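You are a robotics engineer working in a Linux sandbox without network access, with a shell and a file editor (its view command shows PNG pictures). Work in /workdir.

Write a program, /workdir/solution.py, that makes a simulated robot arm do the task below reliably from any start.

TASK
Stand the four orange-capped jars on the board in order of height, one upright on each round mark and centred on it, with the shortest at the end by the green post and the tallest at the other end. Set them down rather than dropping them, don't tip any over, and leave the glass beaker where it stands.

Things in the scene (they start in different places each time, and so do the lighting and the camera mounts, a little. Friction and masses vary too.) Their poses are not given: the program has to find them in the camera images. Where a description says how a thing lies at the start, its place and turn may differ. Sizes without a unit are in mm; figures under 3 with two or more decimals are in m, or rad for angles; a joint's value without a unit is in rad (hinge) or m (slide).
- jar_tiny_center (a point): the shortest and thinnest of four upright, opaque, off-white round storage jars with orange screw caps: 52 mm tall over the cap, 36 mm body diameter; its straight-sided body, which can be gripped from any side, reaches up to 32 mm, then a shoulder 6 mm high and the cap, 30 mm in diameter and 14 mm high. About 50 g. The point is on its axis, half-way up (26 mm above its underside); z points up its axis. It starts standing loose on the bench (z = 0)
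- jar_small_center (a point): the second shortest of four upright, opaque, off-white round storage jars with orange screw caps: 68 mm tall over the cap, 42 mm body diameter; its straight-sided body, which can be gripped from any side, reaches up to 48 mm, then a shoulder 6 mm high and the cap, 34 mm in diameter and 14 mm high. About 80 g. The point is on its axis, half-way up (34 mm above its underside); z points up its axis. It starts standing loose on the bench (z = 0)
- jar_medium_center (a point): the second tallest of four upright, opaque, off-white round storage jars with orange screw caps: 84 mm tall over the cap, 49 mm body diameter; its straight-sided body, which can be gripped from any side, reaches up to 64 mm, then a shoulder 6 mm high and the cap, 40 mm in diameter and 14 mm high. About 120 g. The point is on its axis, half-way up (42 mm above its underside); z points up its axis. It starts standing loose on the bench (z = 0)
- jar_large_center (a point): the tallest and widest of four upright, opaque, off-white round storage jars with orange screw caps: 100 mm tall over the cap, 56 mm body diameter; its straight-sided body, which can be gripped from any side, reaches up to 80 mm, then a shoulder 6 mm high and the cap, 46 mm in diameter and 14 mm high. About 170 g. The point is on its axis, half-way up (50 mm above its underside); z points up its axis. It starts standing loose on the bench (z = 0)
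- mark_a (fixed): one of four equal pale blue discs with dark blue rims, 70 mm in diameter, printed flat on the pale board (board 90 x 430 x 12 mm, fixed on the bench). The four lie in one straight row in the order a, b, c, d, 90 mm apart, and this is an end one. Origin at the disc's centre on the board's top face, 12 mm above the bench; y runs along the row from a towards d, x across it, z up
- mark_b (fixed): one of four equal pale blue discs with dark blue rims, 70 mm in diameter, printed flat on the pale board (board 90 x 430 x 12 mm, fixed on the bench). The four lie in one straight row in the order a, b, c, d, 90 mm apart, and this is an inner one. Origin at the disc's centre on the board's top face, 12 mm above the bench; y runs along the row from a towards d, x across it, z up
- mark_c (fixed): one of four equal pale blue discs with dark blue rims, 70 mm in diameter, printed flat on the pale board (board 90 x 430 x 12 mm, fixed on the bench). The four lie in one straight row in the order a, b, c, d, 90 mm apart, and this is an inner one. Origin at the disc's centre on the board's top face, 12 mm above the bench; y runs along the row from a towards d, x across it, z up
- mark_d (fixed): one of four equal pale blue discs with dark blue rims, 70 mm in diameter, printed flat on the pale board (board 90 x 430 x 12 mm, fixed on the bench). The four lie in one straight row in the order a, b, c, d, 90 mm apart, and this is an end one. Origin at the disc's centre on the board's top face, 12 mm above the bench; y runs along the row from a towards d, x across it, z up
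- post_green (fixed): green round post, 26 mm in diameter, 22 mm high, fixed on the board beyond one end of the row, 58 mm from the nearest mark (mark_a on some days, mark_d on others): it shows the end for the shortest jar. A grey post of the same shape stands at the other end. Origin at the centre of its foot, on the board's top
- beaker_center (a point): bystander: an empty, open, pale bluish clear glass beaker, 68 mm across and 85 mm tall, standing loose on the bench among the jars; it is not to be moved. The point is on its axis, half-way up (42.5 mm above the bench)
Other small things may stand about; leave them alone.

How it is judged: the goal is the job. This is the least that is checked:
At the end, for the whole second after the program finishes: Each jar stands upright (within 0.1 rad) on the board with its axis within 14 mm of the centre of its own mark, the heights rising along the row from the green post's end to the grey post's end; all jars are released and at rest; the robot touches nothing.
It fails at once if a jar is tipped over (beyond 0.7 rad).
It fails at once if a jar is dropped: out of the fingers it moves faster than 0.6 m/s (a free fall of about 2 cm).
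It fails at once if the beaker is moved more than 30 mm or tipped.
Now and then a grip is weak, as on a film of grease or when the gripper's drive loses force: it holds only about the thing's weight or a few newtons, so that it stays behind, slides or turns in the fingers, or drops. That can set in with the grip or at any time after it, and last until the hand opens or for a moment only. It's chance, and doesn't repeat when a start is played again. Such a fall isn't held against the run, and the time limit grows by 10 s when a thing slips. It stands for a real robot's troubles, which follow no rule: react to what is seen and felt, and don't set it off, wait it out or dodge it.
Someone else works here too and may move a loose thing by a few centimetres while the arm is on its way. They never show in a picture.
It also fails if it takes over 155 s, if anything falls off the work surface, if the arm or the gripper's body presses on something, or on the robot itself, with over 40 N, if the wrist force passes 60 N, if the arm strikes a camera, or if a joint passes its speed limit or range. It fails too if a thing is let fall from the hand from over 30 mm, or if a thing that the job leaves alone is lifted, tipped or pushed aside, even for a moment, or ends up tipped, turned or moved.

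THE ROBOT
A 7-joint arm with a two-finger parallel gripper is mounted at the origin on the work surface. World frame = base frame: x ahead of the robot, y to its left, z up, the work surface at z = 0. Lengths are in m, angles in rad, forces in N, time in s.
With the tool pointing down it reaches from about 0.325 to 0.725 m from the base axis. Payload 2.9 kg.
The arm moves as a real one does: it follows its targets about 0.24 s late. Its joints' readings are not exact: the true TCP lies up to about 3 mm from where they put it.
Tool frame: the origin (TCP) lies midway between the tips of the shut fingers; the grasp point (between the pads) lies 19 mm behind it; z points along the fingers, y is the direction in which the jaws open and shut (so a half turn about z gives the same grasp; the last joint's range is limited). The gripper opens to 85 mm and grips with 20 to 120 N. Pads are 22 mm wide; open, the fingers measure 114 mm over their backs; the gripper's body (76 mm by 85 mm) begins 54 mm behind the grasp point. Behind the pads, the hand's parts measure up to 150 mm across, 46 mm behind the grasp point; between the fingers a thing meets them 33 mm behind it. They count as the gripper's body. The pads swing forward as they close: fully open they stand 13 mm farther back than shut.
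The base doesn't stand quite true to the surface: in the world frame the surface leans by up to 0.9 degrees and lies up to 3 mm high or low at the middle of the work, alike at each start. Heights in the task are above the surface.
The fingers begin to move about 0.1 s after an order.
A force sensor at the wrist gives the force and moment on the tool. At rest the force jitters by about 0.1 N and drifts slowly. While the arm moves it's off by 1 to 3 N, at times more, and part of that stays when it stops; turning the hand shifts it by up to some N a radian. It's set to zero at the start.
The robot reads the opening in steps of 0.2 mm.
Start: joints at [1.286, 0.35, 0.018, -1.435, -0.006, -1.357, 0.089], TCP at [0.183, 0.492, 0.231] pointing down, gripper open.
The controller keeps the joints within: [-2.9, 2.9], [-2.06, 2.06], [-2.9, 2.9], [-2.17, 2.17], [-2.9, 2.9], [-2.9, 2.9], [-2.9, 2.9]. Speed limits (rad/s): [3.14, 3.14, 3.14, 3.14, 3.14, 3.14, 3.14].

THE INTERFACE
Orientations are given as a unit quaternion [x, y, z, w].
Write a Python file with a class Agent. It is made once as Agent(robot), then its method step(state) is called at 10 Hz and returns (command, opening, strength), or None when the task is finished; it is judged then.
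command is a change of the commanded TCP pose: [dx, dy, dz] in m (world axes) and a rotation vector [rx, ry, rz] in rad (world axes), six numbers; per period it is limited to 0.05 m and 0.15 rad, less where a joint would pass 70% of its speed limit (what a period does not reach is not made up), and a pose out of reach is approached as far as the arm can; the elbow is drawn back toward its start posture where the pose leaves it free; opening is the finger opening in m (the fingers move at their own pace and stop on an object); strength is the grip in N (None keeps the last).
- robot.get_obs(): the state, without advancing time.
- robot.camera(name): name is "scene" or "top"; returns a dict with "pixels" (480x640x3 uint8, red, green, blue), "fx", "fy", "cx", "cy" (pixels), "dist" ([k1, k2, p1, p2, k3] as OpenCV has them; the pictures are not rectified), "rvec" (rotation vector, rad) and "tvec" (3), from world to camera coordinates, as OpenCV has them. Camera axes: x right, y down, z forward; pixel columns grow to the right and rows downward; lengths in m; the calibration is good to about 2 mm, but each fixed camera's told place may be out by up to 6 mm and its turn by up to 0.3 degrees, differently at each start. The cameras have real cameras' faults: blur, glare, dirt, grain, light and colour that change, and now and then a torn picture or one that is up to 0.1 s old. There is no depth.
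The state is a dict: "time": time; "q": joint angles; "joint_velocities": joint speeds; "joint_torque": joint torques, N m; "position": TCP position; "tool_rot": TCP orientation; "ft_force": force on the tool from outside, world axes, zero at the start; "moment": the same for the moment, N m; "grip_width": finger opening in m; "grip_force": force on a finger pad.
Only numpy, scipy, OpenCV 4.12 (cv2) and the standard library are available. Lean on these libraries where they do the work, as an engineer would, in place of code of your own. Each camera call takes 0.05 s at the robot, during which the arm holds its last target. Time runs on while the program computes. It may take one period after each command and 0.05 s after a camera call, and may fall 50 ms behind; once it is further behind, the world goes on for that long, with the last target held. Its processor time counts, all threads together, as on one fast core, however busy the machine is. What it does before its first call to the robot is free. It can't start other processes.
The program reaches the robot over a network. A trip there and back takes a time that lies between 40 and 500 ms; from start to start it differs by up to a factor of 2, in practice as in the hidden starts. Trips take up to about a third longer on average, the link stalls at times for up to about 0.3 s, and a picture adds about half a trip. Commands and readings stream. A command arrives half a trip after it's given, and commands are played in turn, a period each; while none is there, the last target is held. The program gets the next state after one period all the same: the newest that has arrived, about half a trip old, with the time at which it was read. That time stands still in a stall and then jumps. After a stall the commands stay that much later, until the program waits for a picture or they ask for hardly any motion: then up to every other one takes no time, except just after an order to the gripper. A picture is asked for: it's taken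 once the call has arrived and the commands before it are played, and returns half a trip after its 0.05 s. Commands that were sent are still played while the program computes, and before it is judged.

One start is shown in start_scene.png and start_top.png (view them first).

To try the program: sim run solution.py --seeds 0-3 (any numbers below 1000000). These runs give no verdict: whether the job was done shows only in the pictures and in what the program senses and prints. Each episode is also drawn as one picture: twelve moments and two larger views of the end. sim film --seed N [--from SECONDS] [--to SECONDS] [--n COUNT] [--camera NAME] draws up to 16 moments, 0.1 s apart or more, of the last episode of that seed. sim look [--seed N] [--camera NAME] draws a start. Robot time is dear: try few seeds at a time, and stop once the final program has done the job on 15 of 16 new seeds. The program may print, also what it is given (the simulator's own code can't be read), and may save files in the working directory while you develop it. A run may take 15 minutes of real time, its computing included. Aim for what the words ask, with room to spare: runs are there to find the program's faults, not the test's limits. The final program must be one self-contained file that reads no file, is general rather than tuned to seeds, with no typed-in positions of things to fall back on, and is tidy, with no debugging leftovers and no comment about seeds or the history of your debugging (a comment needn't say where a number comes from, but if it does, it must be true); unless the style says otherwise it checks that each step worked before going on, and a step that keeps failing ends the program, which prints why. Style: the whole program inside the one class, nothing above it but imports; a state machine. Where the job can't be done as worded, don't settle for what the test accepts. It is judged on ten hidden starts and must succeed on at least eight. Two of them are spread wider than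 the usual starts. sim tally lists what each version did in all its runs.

View /workdir/start_scene.png

View /workdir/start_top.png

```bash
cd /workdir; ls -la; sim --help; sim run --help; sim look --help; sim film --help; nproc; python3 -c "import cv2, scipy; print(cv2.__version__, scipy.__version__)"
```

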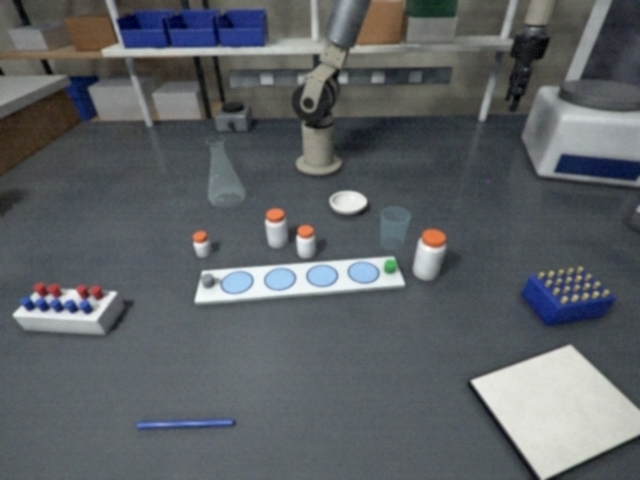

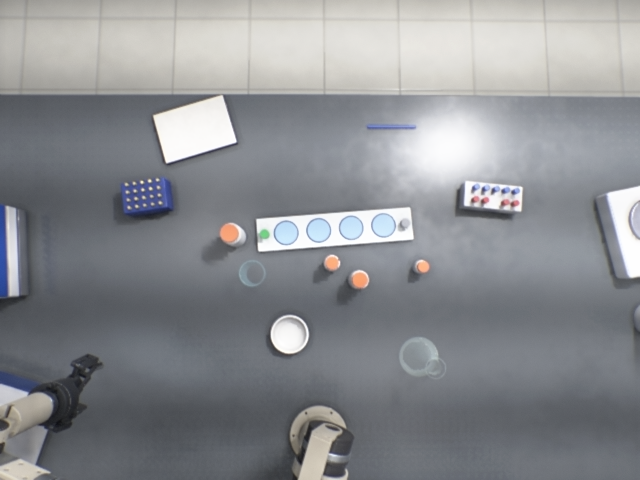

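```text
total 724
drwxr-xr-x  3 agent agent   4096 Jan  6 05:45 .
drwxr-xr-x 23 root  root    4096 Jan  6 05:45 ..
drwxr-xr-x  2 agent agent   4096 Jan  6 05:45 pics
-rw-r--r--  1 agent agent 407326 Jan  1  1970 start_scene.png
-rw-r--r--  1 agent agent 315539 Jan  1  1970 start_top.png
usage: sim [-h] {run,look,film,tally} ...

positional arguments:
  {run,look,film,tally}

options:
  -h, --help            show this help message and exit
usage: sim run [-h] [--seeds SEEDS] [--film] program

positional arguments:
  program

options:
  -h, --help     show this help message and exit
  --seeds SEEDS
  --film
usage: sim look [-h] [--seed SEED] [--camera CAMERA]

options:
  -h, --help       show this help message and exit
  --seed SEED
  --camera CAMERA
usage: sim film [-h] [--seed SEED] [--from START] [--to STOP] [--n N]
                [--camera CAMERA]

options:
  -h, --help       show this help message and exit
  --seed SEED
  --from START
  --to STOP
  --n N
  --camera CAMERA
4
4.12.0 1.16.1
```

```bash
cd /workdir; mkdir -p data; time sim look --seed 1; sim look --seed 2 --camera top; ls pics; cat > probe.py <<'E'
import numpy as np, pickle, time, os
class Agent:
    def __init__(s, robot):
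        s.r=robot
    def step(s, st):
        d={'st':st,'scene':[],'top':[]}
        for i in range(3):
            for c in ('scene','top'):
                d[c].append(s.r.camera(c))
        print(st, s.r.get_obs()['time'])
        for c in ('scene','top'): print({k:v for k,v in d[c][0].items() if k!='pixels'})
        n=len(os.listdir('/workdir/data'))
        pickle.dump(d,open('/workdir/data/p%d_%d.pkl'%(n,os.getpid()),'wb'))
        return None
E
time sim run probe.py --seeds 0-1; ls data pics
```

```text
picture: /workdir/pics/look_1.png
picture: /workdir/pics/look_2.png
look_1.png
look_2.png
seed 0: ran (2.73 s)
  peaks (forces smoothed over 0.04 s; joint_speed as a share of its limit): {'wrist_N': 0.01, 'joint_speed': 0.0}
  printed:
    {'time': 0.0, 'q': array([ 1.28434092e+00,  3.54702886e-01,  2.22415901e-02, -1.43476391e+00,
           -1.10840162e-03, -1.35569564e+00,  9.07545043e-02]), 'joint_velocities': array([-0.00369109, -0.00132015, -0.00269806,  0.00068751,  0.00161692,
            0.00549373,  0.00042053]), 'joint_torque': array([-4.32852291e-01, -2.35818730e+01, -1.56687375e+00,  1.72113691e+01,
           -1.14614242e+00, -8.62625855e-02,  1.01500788e-02]), 'position': array([0.18033956, 0.49361461, 0.22818272]), 'tool_rot': array([ 0.82115148,  0.57069798, -0.00347046, -0.0014234 ]), 'ft_force': array([0., 0., 0.]), 'moment': array([-0.00140651, -0.00090978, -0.00211562]), 'grip_force': 0.0, 'grip_width': 0.08537399999999999} 1.3667
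    {'fx': 348.24, 'fy': 348.24, 'cx': 324.1666666666667, 'cy': 243.71333333333334, 'dist': array([0., 0., 0., 0., 0.]), 'rvec': array([ 1.68649764,  1.67189961, -0.79685822]), 'tvec': array([-0.0259345 , -0.25756684,  1.1901025 ])}
    {'fx': 432.33, 'fy': 431.8, 'cx': 318.2, 'cy': 241.64, 'dist': array([-5.351e-02,  6.217e-02,  3.000e-05,  8.800e-04, -2.040e-02]), 'rvec': array([ 2.16151958, -2.17767925,  0.10596221]), 'tvec': array([0.00819126, 0.50950341, 1.15912489])}
seed 1: ran (3.48 s)
  peaks (forces smoothed over 0.04 s; joint_speed as a share of its limit): {'wrist_N': 0.01, 'joint_speed': 0.0}
  printed:
    {'time': 0.0, 'q': array([ 1.28434473e+00,  3.54706370e-01,  2.22362879e-02, -1.43476769e+00,
           -1.10732762e-03, -1.35568559e+00,  9.07469895e-02]), 'joint_velocities': array([-3.16386388e-03,  1.88191855e-05,  4.18063423e-03,  3.80656097e-03,
            2.06949739e-03,  2.75701233e-03,  1.45346356e-03]), 'joint_torque': array([-4.31370355e-01, -2.35708460e+01, -1.56157267e+00,  1.72244956e+01,
           -1.13631970e+00, -8.20274405e-02,  9.97742547e-03]), 'position': array([0.18034015, 0.49361575, 0.2281796 ]), 'tool_rot': array([ 0.82114974,  0.57070048, -0.00346917, -0.00142403]), 'ft_force': array([0., 0., 0.]), 'moment': array([ 0.00208771, -0.00477659,  0.0014132 ]), 'grip_force': 0.0, 'grip_width': 0.08537399999999999} 2.0833
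    {'fx': 348.24, 'fy': 348.24, 'cx': 324.1666666666667, 'cy': 243.71333333333334, 'dist': array([0., 0., 0., 0., 0.]), 'rvec': array([ 1.69449553,  1.59923337, -0.79645742]), 'tvec': array([-0.0602739 , -0.24564936,  1.17711625])}
    {'fx': 432.33, 'fy': 431.8, 'cx': 318.2, 'cy': 241.64, 'dist': array([-5.351e-02,  6.217e-02,  3.000e-05,  8.800e-04, -2.040e-02]), 'rvec': array([ 2.14039594, -2.18467847,  0.11127845]), 'tvec': array([0.02943798, 0.50496059, 1.17708094])}
2 run
data:
p0_989.pkl
p1_990.pkl

pics:
look_1.png
look_2.png

real	0m2.746s
user	0m0.030s
sys	0m0.004s

real	0m5.616s
user	0m0.034s
sys	0m0.004s
```

```bash
cd /workdir; cat > probe.py <<'E'
import numpy as np, pickle, time, os
class Agent:
    def __init__(s, robot):
        s.r=robot
    def step(s, st):
        d={'st':st,'scene':[],'top':[]}
        for i in range(3):
            for c in ('scene','top'):
                d[c].append(s.r.camera(c))
        pickle.dump(d,open('/workdir/data/p_%d.pkl'%(os.getpid()),'wb'))
        print(os.getpid())
        return None
E
sim run probe.py --seeds 2-11 | tee probe.log | grep -v peaks; ls data pics
cat > mont.py <<'E'
import pickle,glob,cv2,numpy as np,re,os
t=open('probe.log').read()
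for s,p in re.findall(r'seed (\d+):.*?printed:\s+(\d+)',t,re.S): os.rename(f'data/p_{p}.pkl',f'data/s{int(s):02d}.pkl')
os.rename(glob.glob('data/p0_*')[0],'data/s00.pkl');os.rename(glob.glob('data/p1_*')[0],'data/s01.pkl')
F=sorted(glob.glob('data/s*.pkl'))
for c in ('scene','top'):
    ims=[pickle.load(open(f,'rb'))[c][0]['pixels'][...,::-1] for f in F]
    for k in range(2):
        cv2.imwrite(f'pics/m_{c}{k}.png',np.vstack([np.hstack(ims[6*k+i:6*k+i+3]) for i in (0,3)]))
E
python3 mont.py
```

View /workdir/pics/m_top0.png

View /workdir/pics/m_scene0.png

View /workdir/pics/m_top1.png

View /workdir/pics/m_scene1.png

```text
seed 2: ran (2.8 s)
  printed:
    1661
seed 3: ran (2.89 s)
  printed:
    1660
seed 4: ran (3.58 s)
  printed:
    1664
seed 5: ran (3.33 s)
  printed:
    1666
seed 6: ran (3.27 s)
  printed:
    2910
seed 7: ran (2.98 s)
  printed:
    3055
seed 8: ran (3.44 s)
  printed:
    3183
seed 9: ran (3.11 s)
  printed:
    3211
seed 10: ran (3.77 s)
  printed:
    4422
seed 11: ran (3.26 s)
  printed:
    4562
10 run
data:
p0_989.pkl
p1_990.pkl
p_1660.pkl
p_1661.pkl
p_1664.pkl
p_1666.pkl
p_2910.pkl
p_3055.pkl
p_3183.pkl
p_3211.pkl
p_4422.pkl
p_4562.pkl

pics:
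look_1.png
look_2.png
```

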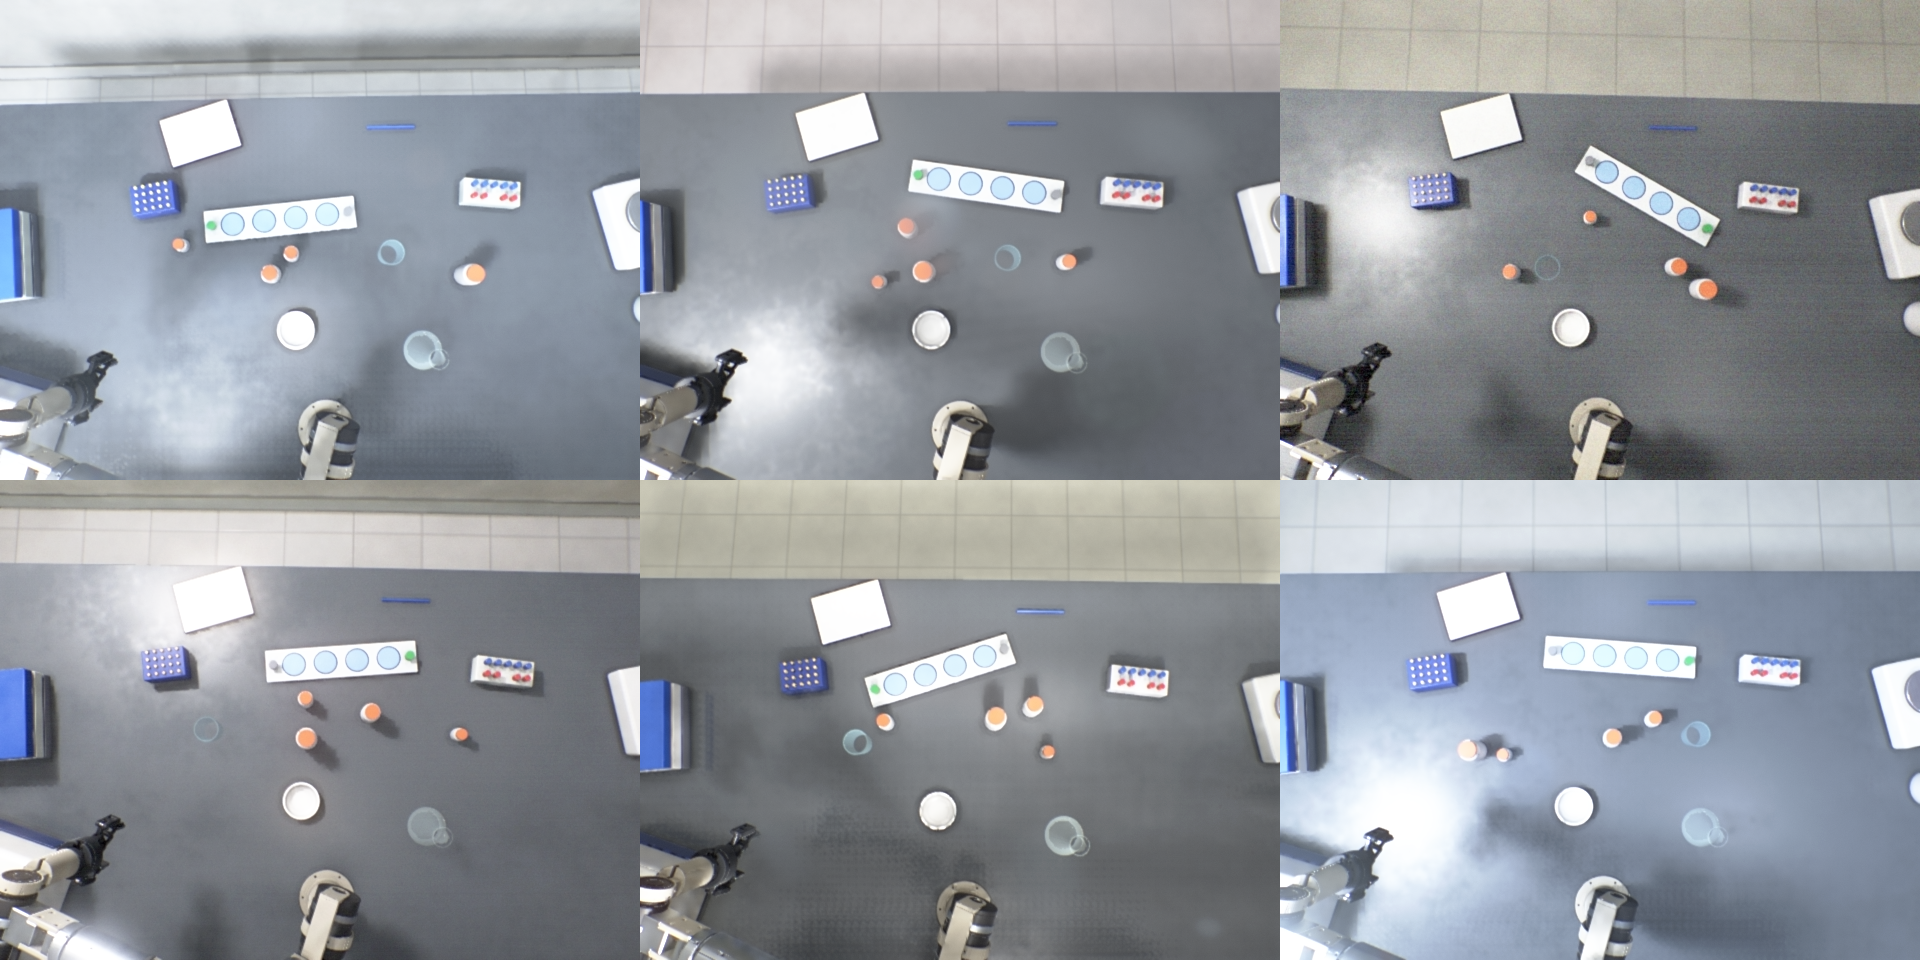

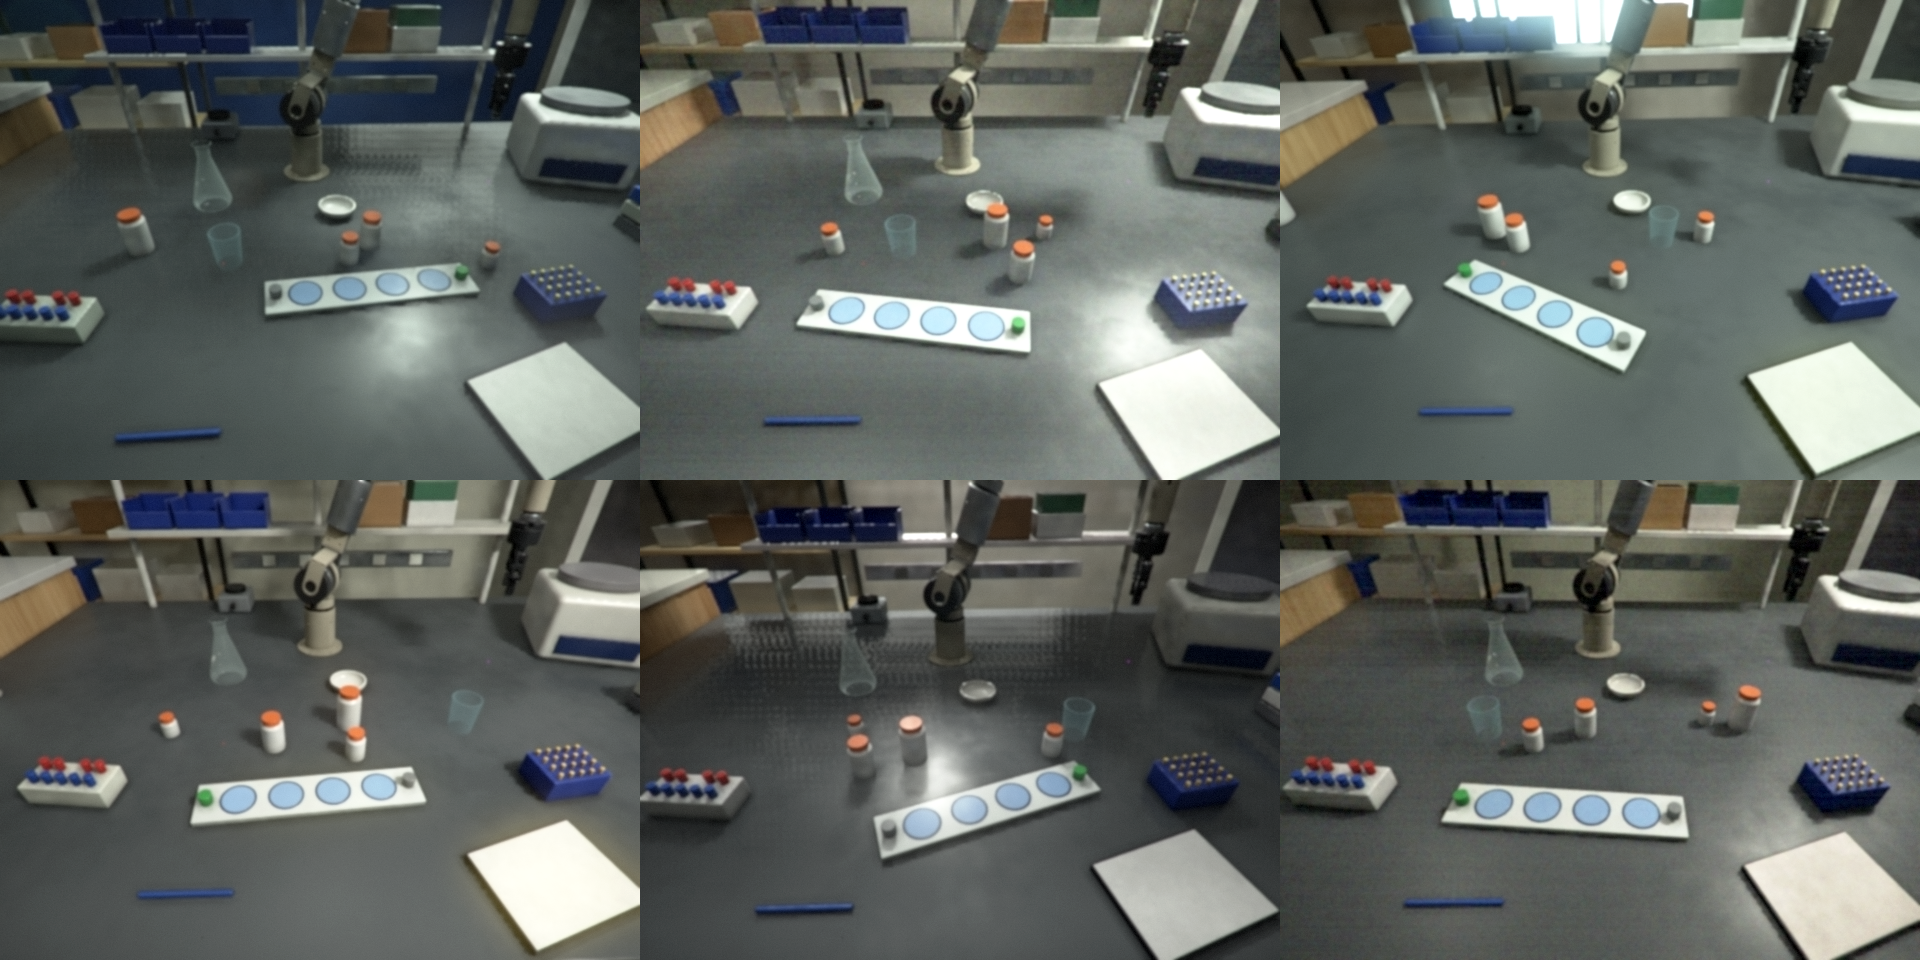

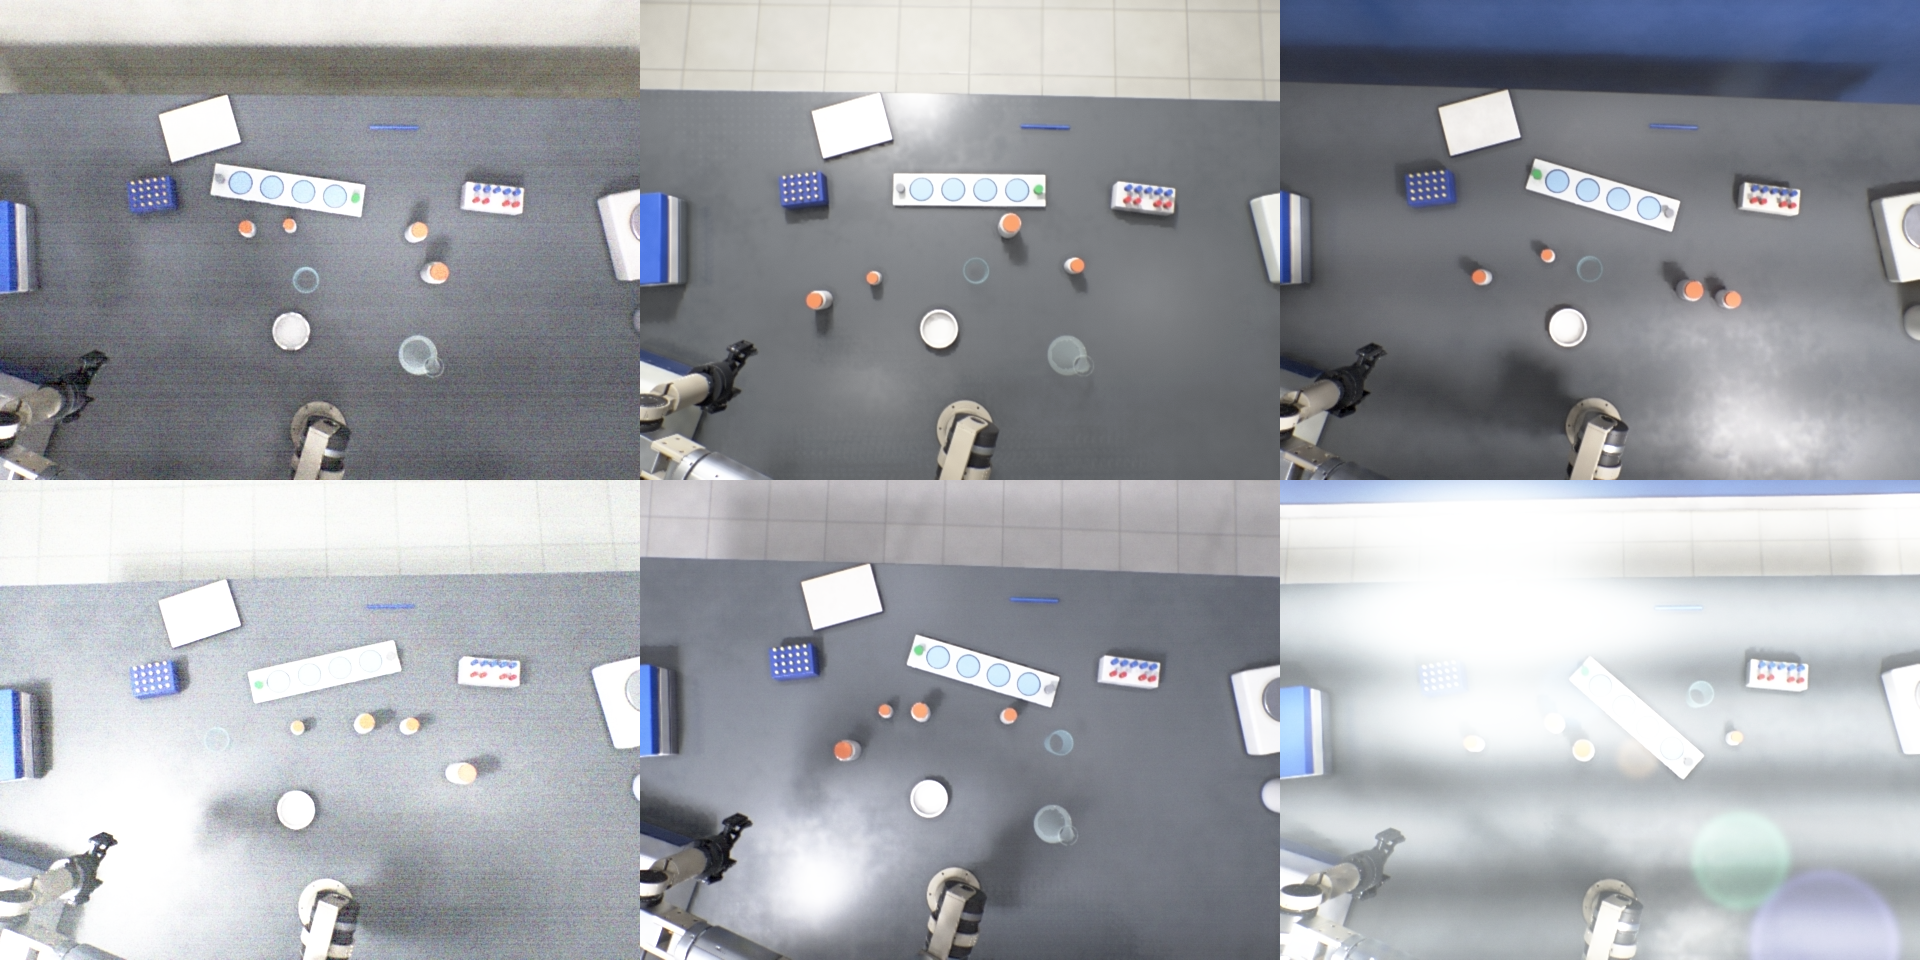

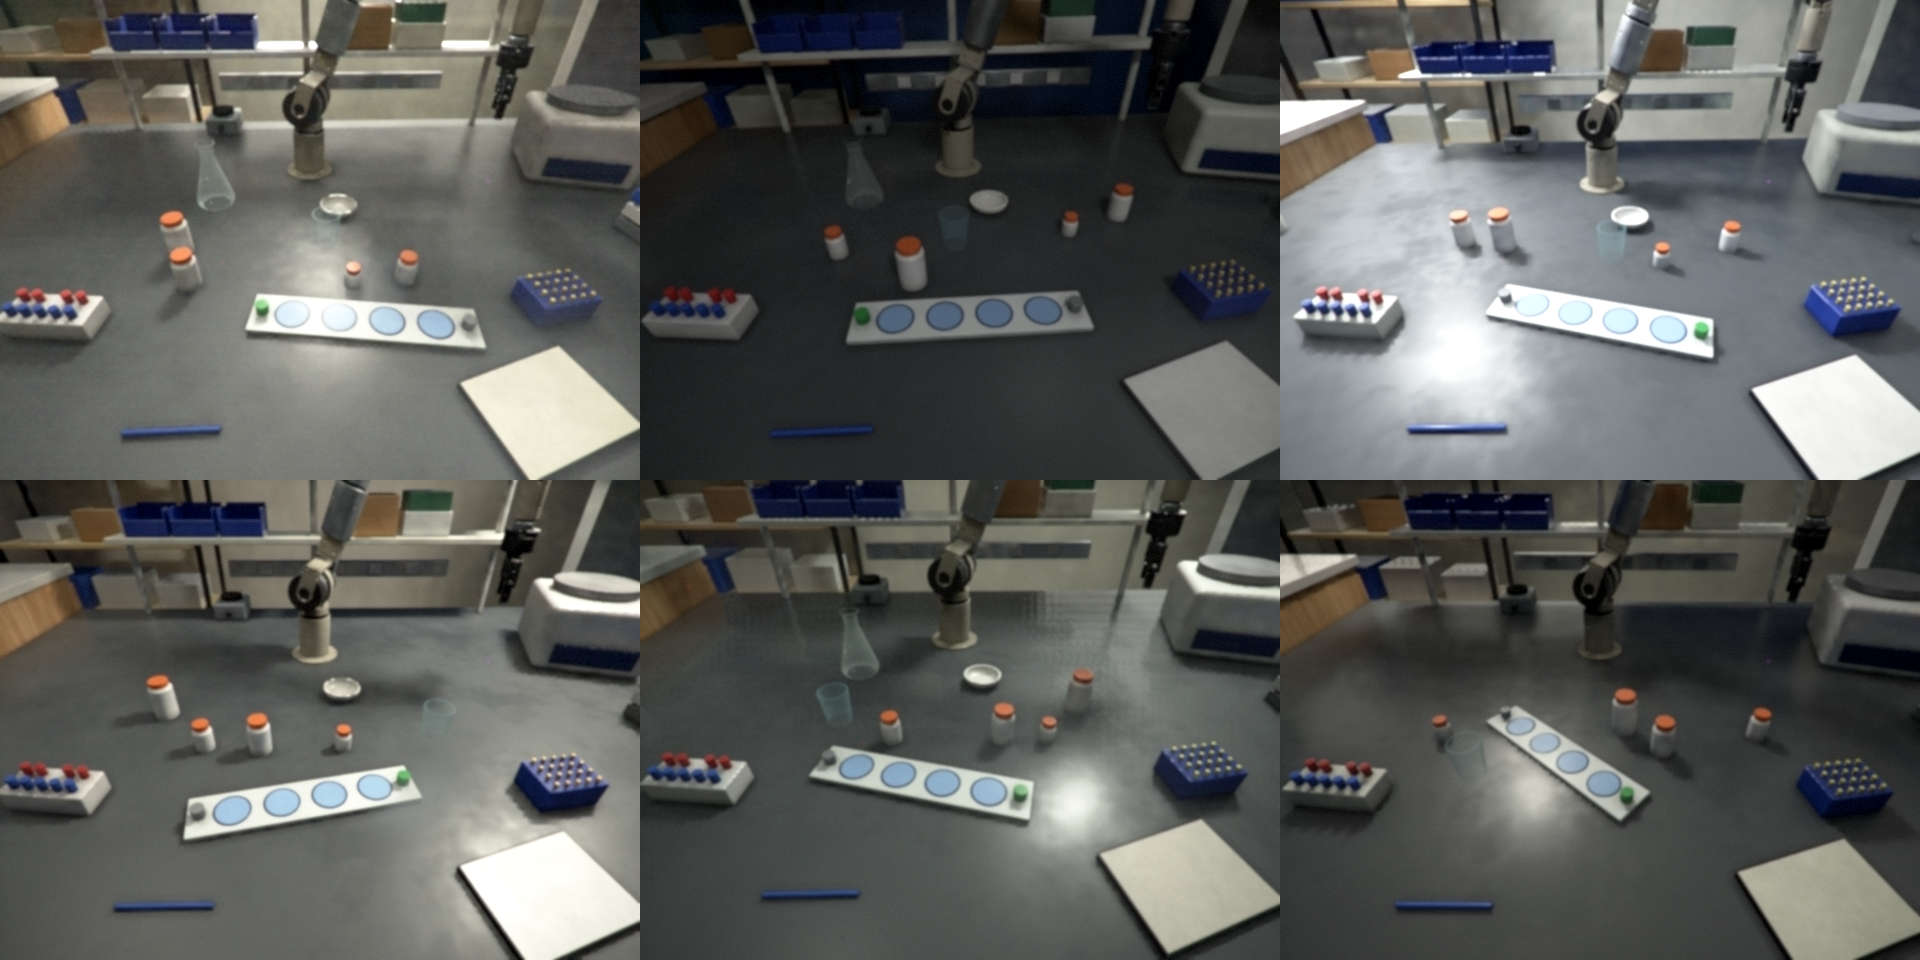

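```bash
cd /workdir; cat > z.py <<'E'
import pickle,glob,cv2,numpy as np
L=lambda s:pickle.load(open(f'data/s{s:02d}.pkl','rb'))
rows=[]
for s in (9,11):
    d=L(s); rows.append(np.hstack([cv2.resize(d['top'][i]['pixels'][140:340,160:490,::-1],None,fx=2,fy=2,interpolation=cv2.INTER_CUBIC) for i in range(3)]))
for s in (4,11):
    d=L(s); rows.append(np.hstack([cv2.resize(d['scene'][i]['pixels'][170:370,140:470,::-1],None,fx=2,fy=2,interpolation=cv2.INTER_CUBIC) for i in range(3)]))
cv2.imwrite('pics/z.png',np.vstack(rows))
for s in range(12):
    d=L(s)
    for c in('scene','top'):
        k=d[c][0];R=cv2.Rodrigues(k['rvec'])[0];print(s,c,np.round(-R.T@k['tvec'],3),[round(x['pixels'].mean(),1) for x in d[c]],end=' ')
    print()
E
python3 z.py
```

View /workdir/pics/z.png

```text
0 scene [ 1.095 -0.016  0.5  ] [np.float64(82.1), np.float64(82.5), np.float64(82.3)] 0 top [0.375 0.013 1.225] [np.float64(168.4), np.float64(168.5), np.float64(168.5)] 
1 scene [1.093 0.005 0.538] [np.float64(118.1), np.float64(118.4), np.float64(118.3)] 1 top [0.392 0.003 1.204] [np.float64(151.3), np.float64(151.3), np.float64(151.3)] 
2 scene [1.112 0.012 0.524] [np.float64(107.3), np.float64(107.9), np.float64(107.8)] 2 top [0.386 0.03  1.23 ] [np.float64(135.9), np.float64(136.0), np.float64(136.3)] 
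3 scene [ 1.111 -0.004  0.525] [np.float64(98.3), np.float64(99.1), np.float64(99.0)] 3 top [0.399 0.013 1.231] [np.float64(144.2), np.float64(144.1), np.float64(144.2)] 
4 scene [1.109 0.021 0.525] [np.float64(78.2), np.float64(77.9), np.float64(77.8)] 4 top [0.376 0.    1.228] [np.float64(134.7), np.float64(134.2), np.float64(134.1)] 
5 scene [ 1.099 -0.007  0.524] [np.float64(92.9), np.float64(92.8), np.float64(93.1)] 5 top [0.385 0.025 1.216] [np.float64(177.4), np.float64(177.4), np.float64(177.4)] 
6 scene [ 1.094 -0.     0.531] [np.float64(112.5), np.float64(112.6), np.float64(112.5)] 6 top [ 4.120e-01 -1.000e-03  1.218e+00] [np.float64(138.6), np.float64(138.4), np.float64(138.5)] 
7 scene [ 1.087 -0.012  0.499] [np.float64(42.7), np.float64(42.7), np.float64(42.7)] 7 top [0.371 0.004 1.209] [np.float64(146.8), np.float64(146.8), np.float64(146.8)] 
8 scene [1.126 0.005 0.499] [np.float64(139.1), np.float64(139.1), np.float64(139.1)] 8 top [0.407 0.022 1.221] [np.float64(119.6), np.float64(119.1), np.float64(118.4)] 
9 scene [1.1   0.012 0.511] [np.float64(105.8), np.float64(105.8), np.float64(105.9)] 9 top [0.385 0.013 1.23 ] [np.float64(208.1), np.float64(208.1), np.float64(207.9)] 
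10 scene [1.096 0.01  0.522] [np.float64(86.3), np.float64(86.3), np.float64(86.3)] 10 top [0.411 0.003 1.235] [np.float64(146.2), np.float64(146.2), np.float64(146.1)] 
11 scene [1.087 0.022 0.523] [np.float64(67.2), np.float64(67.2), np.float64(67.2)] 11 top [0.382 0.005 1.236] [np.float64(214.9), np.float64(212.2), np.float64(213.0)]
```

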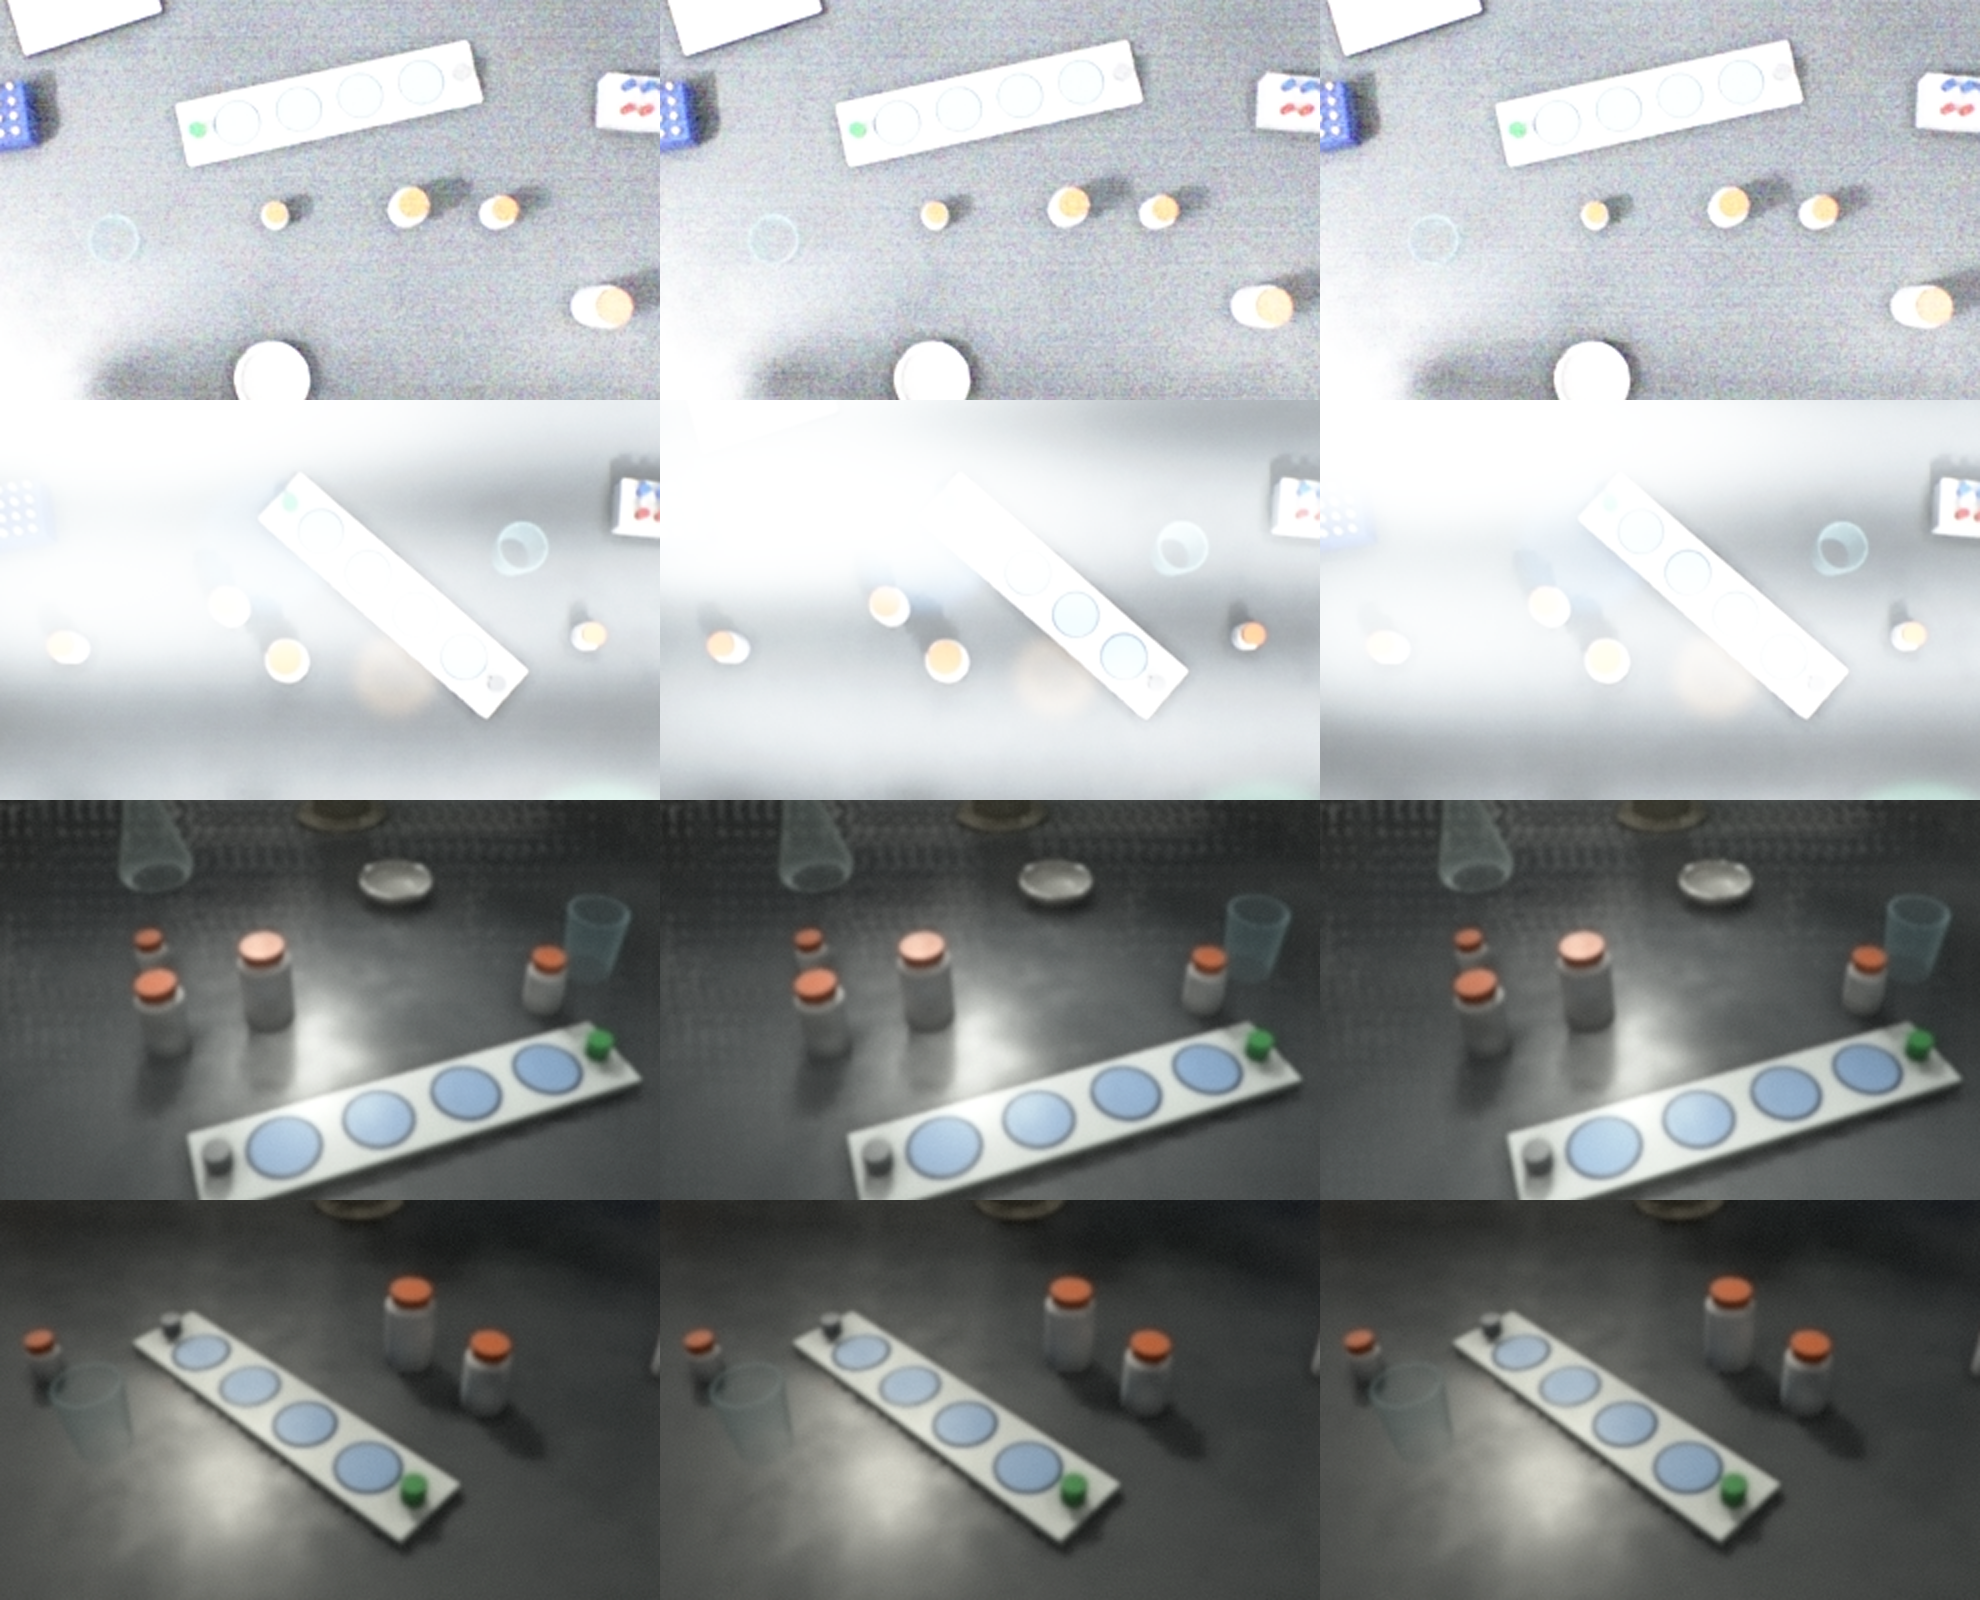

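```bash
cd /workdir; cat > z.py <<'E'
import pickle,glob,cv2,numpy as np
L=lambda s:pickle.load(open(f'data/s{s:02d}.pkl','rb'))
def rect(k,im,z):
    X,Y=np.meshgrid(np.arange(.15,.8,.002),np.arange(-.55,.55,.002),indexing='ij')
    P=np.stack([X,Y,X*0+z],-1).reshape(-1,3)
    K=np.array([[k['fx'],0,k['cx']],[0,k['fy'],k['cy']],[0,0,1]])
    uv=cv2.projectPoints(P,k['rvec'],k['tvec'],K,k['dist'])[0].reshape(*X.shape,2).astype('f')
    return cv2.remap(im,uv,None,cv2.INTER_LINEAR)
rows=[]
for s in range(12):
    d=L(s); r=[]
    for c in ('top','scene'):
        st=np.array([x['pixels'] for x in d[c]]).astype('f')
        # tearing
        g=st.mean(-1); print(s,c,[round(float(np.abs(cv2.GaussianBlur(g[i]-g[(i+1)%3],(0,0),1.5)).mean(1).max()),1) for i in range(3)],end=' ')
        im=rect(d[c][0],st.mean(0),.085)
        t=(im[...,1]+im[...,2])/2-im[...,0]
        t=cv2.GaussianBlur(t,(0,0),1)
        t-=cv2.GaussianBlur(t,(0,0),25)
        r.append(np.clip(128+t*6,0,255)[40:260,60:490])
    print()
    rows.append(np.hstack(r))
cv2.imwrite('pics/z.png',np.hstack([np.vstack(rows[:6]),np.vstack(rows[6:])]))
E
python3 z.py
```

View /workdir/pics/z.png

```text
0 top [0.2, 0.3, 0.2] 0 scene [5.7, 4.4, 2.3] 
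1 top [0.3, 0.2, 0.2] 1 scene [19.1, 17.0, 26.8] 
2 top [3.3, 6.5, 6.0] 2 scene [5.4, 1.0, 4.9] 
3 top [0.8, 1.3, 1.3] 3 scene [5.3, 5.6, 6.0] 
4 top [10.6, 11.1, 16.2] 4 scene [2.0, 12.4, 12.0] 
5 top [0.1, 0.1, 0.2] 5 scene [5.1, 4.2, 5.4] 
6 top [7.5, 6.3, 9.9] 6 scene [2.3, 2.8, 2.5] 
7 top [1.8, 2.0, 0.5] 7 scene [1.3, 1.5, 0.5] 
8 top [14.7, 14.9, 16.3] 8 scene [0.4, 0.4, 0.4] 
9 top [4.7, 4.1, 4.2] 9 scene [0.7, 0.7, 0.7] 
10 top [0.9, 0.9, 0.8] 10 scene [0.6, 0.6, 0.6] 
11 top [55.8, 56.2, 34.0] 11 scene [0.4, 0.4, 0.5] 
[ WARN:0@3.191] global loadsave.cpp:1063 imwrite_ Unsupported depth image for selected encoder is fallbacked to CV_8U.
```

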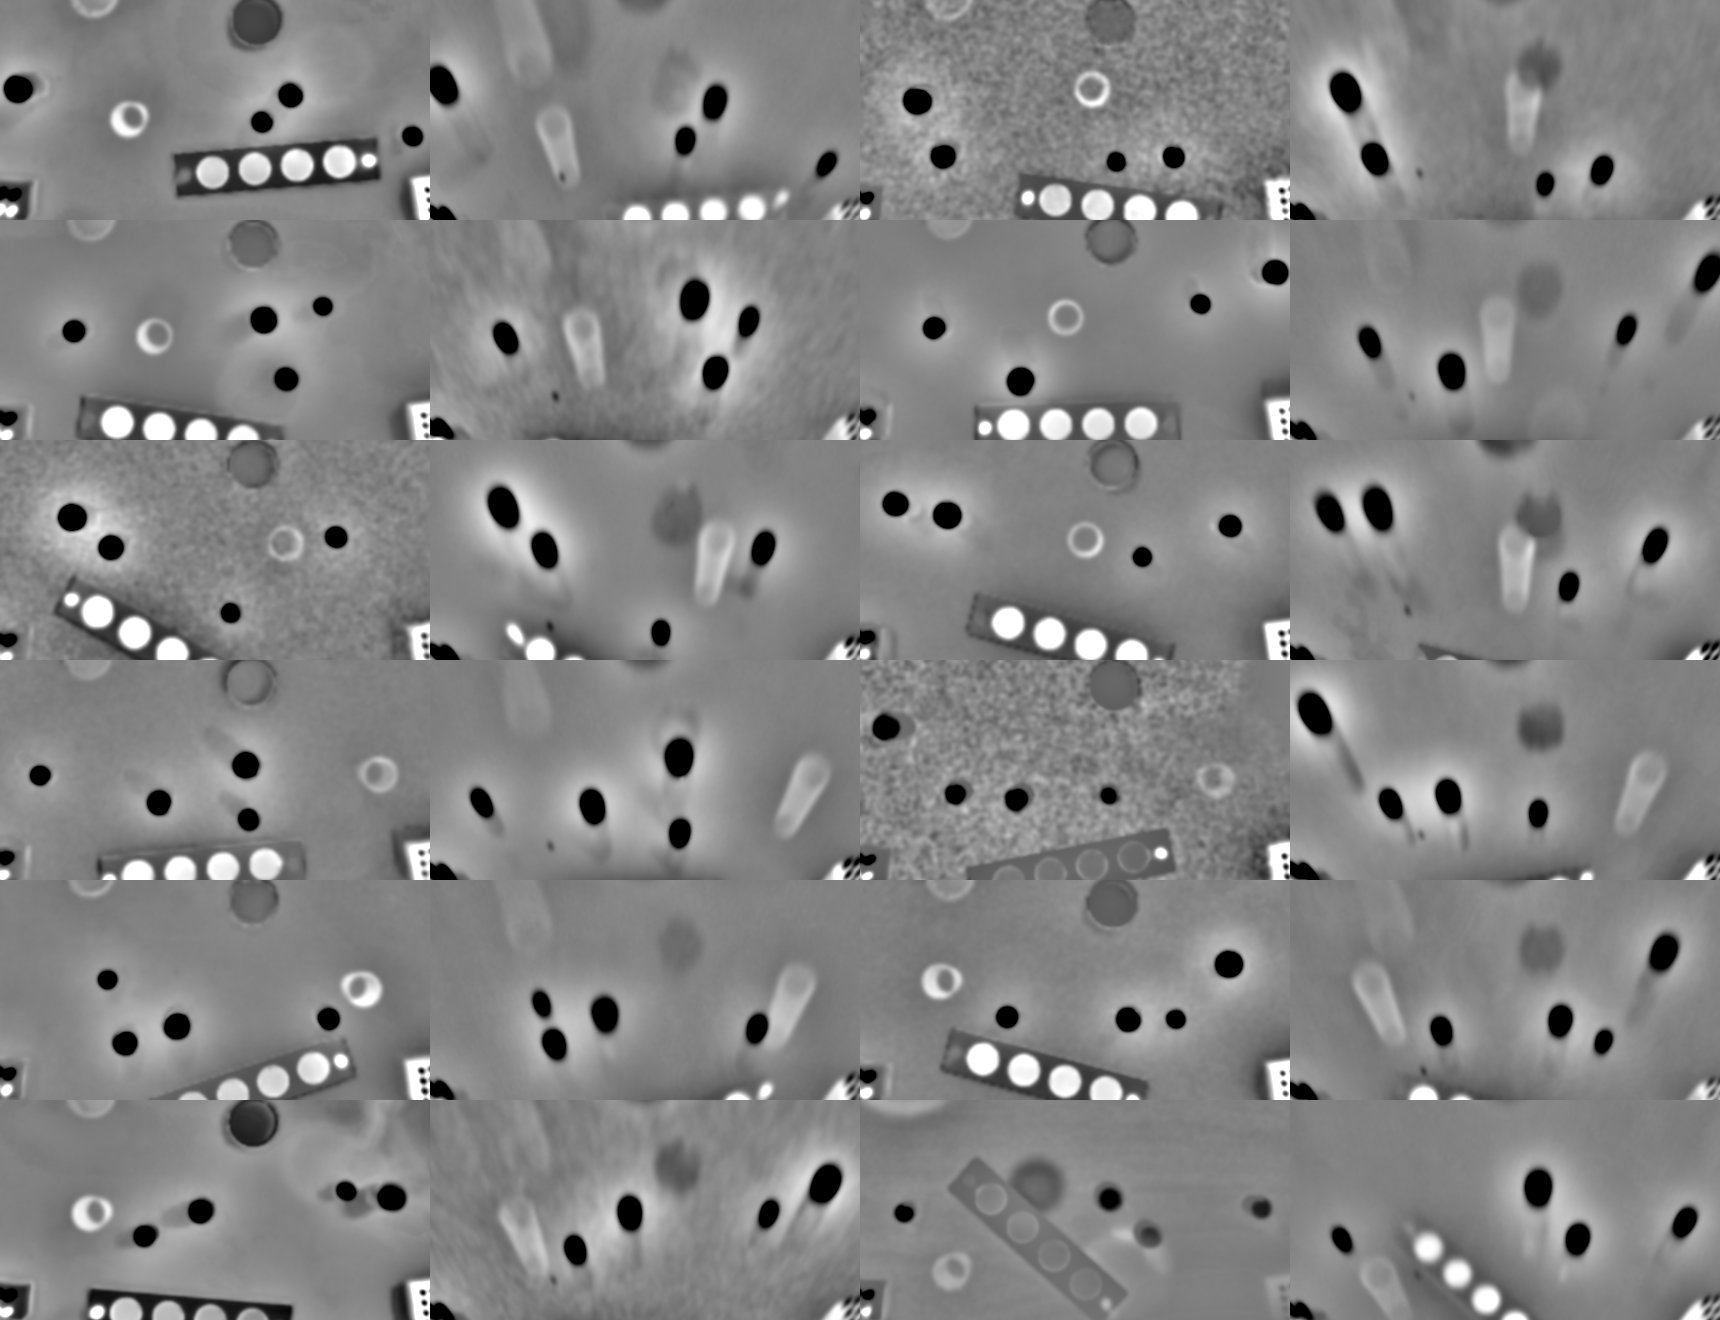

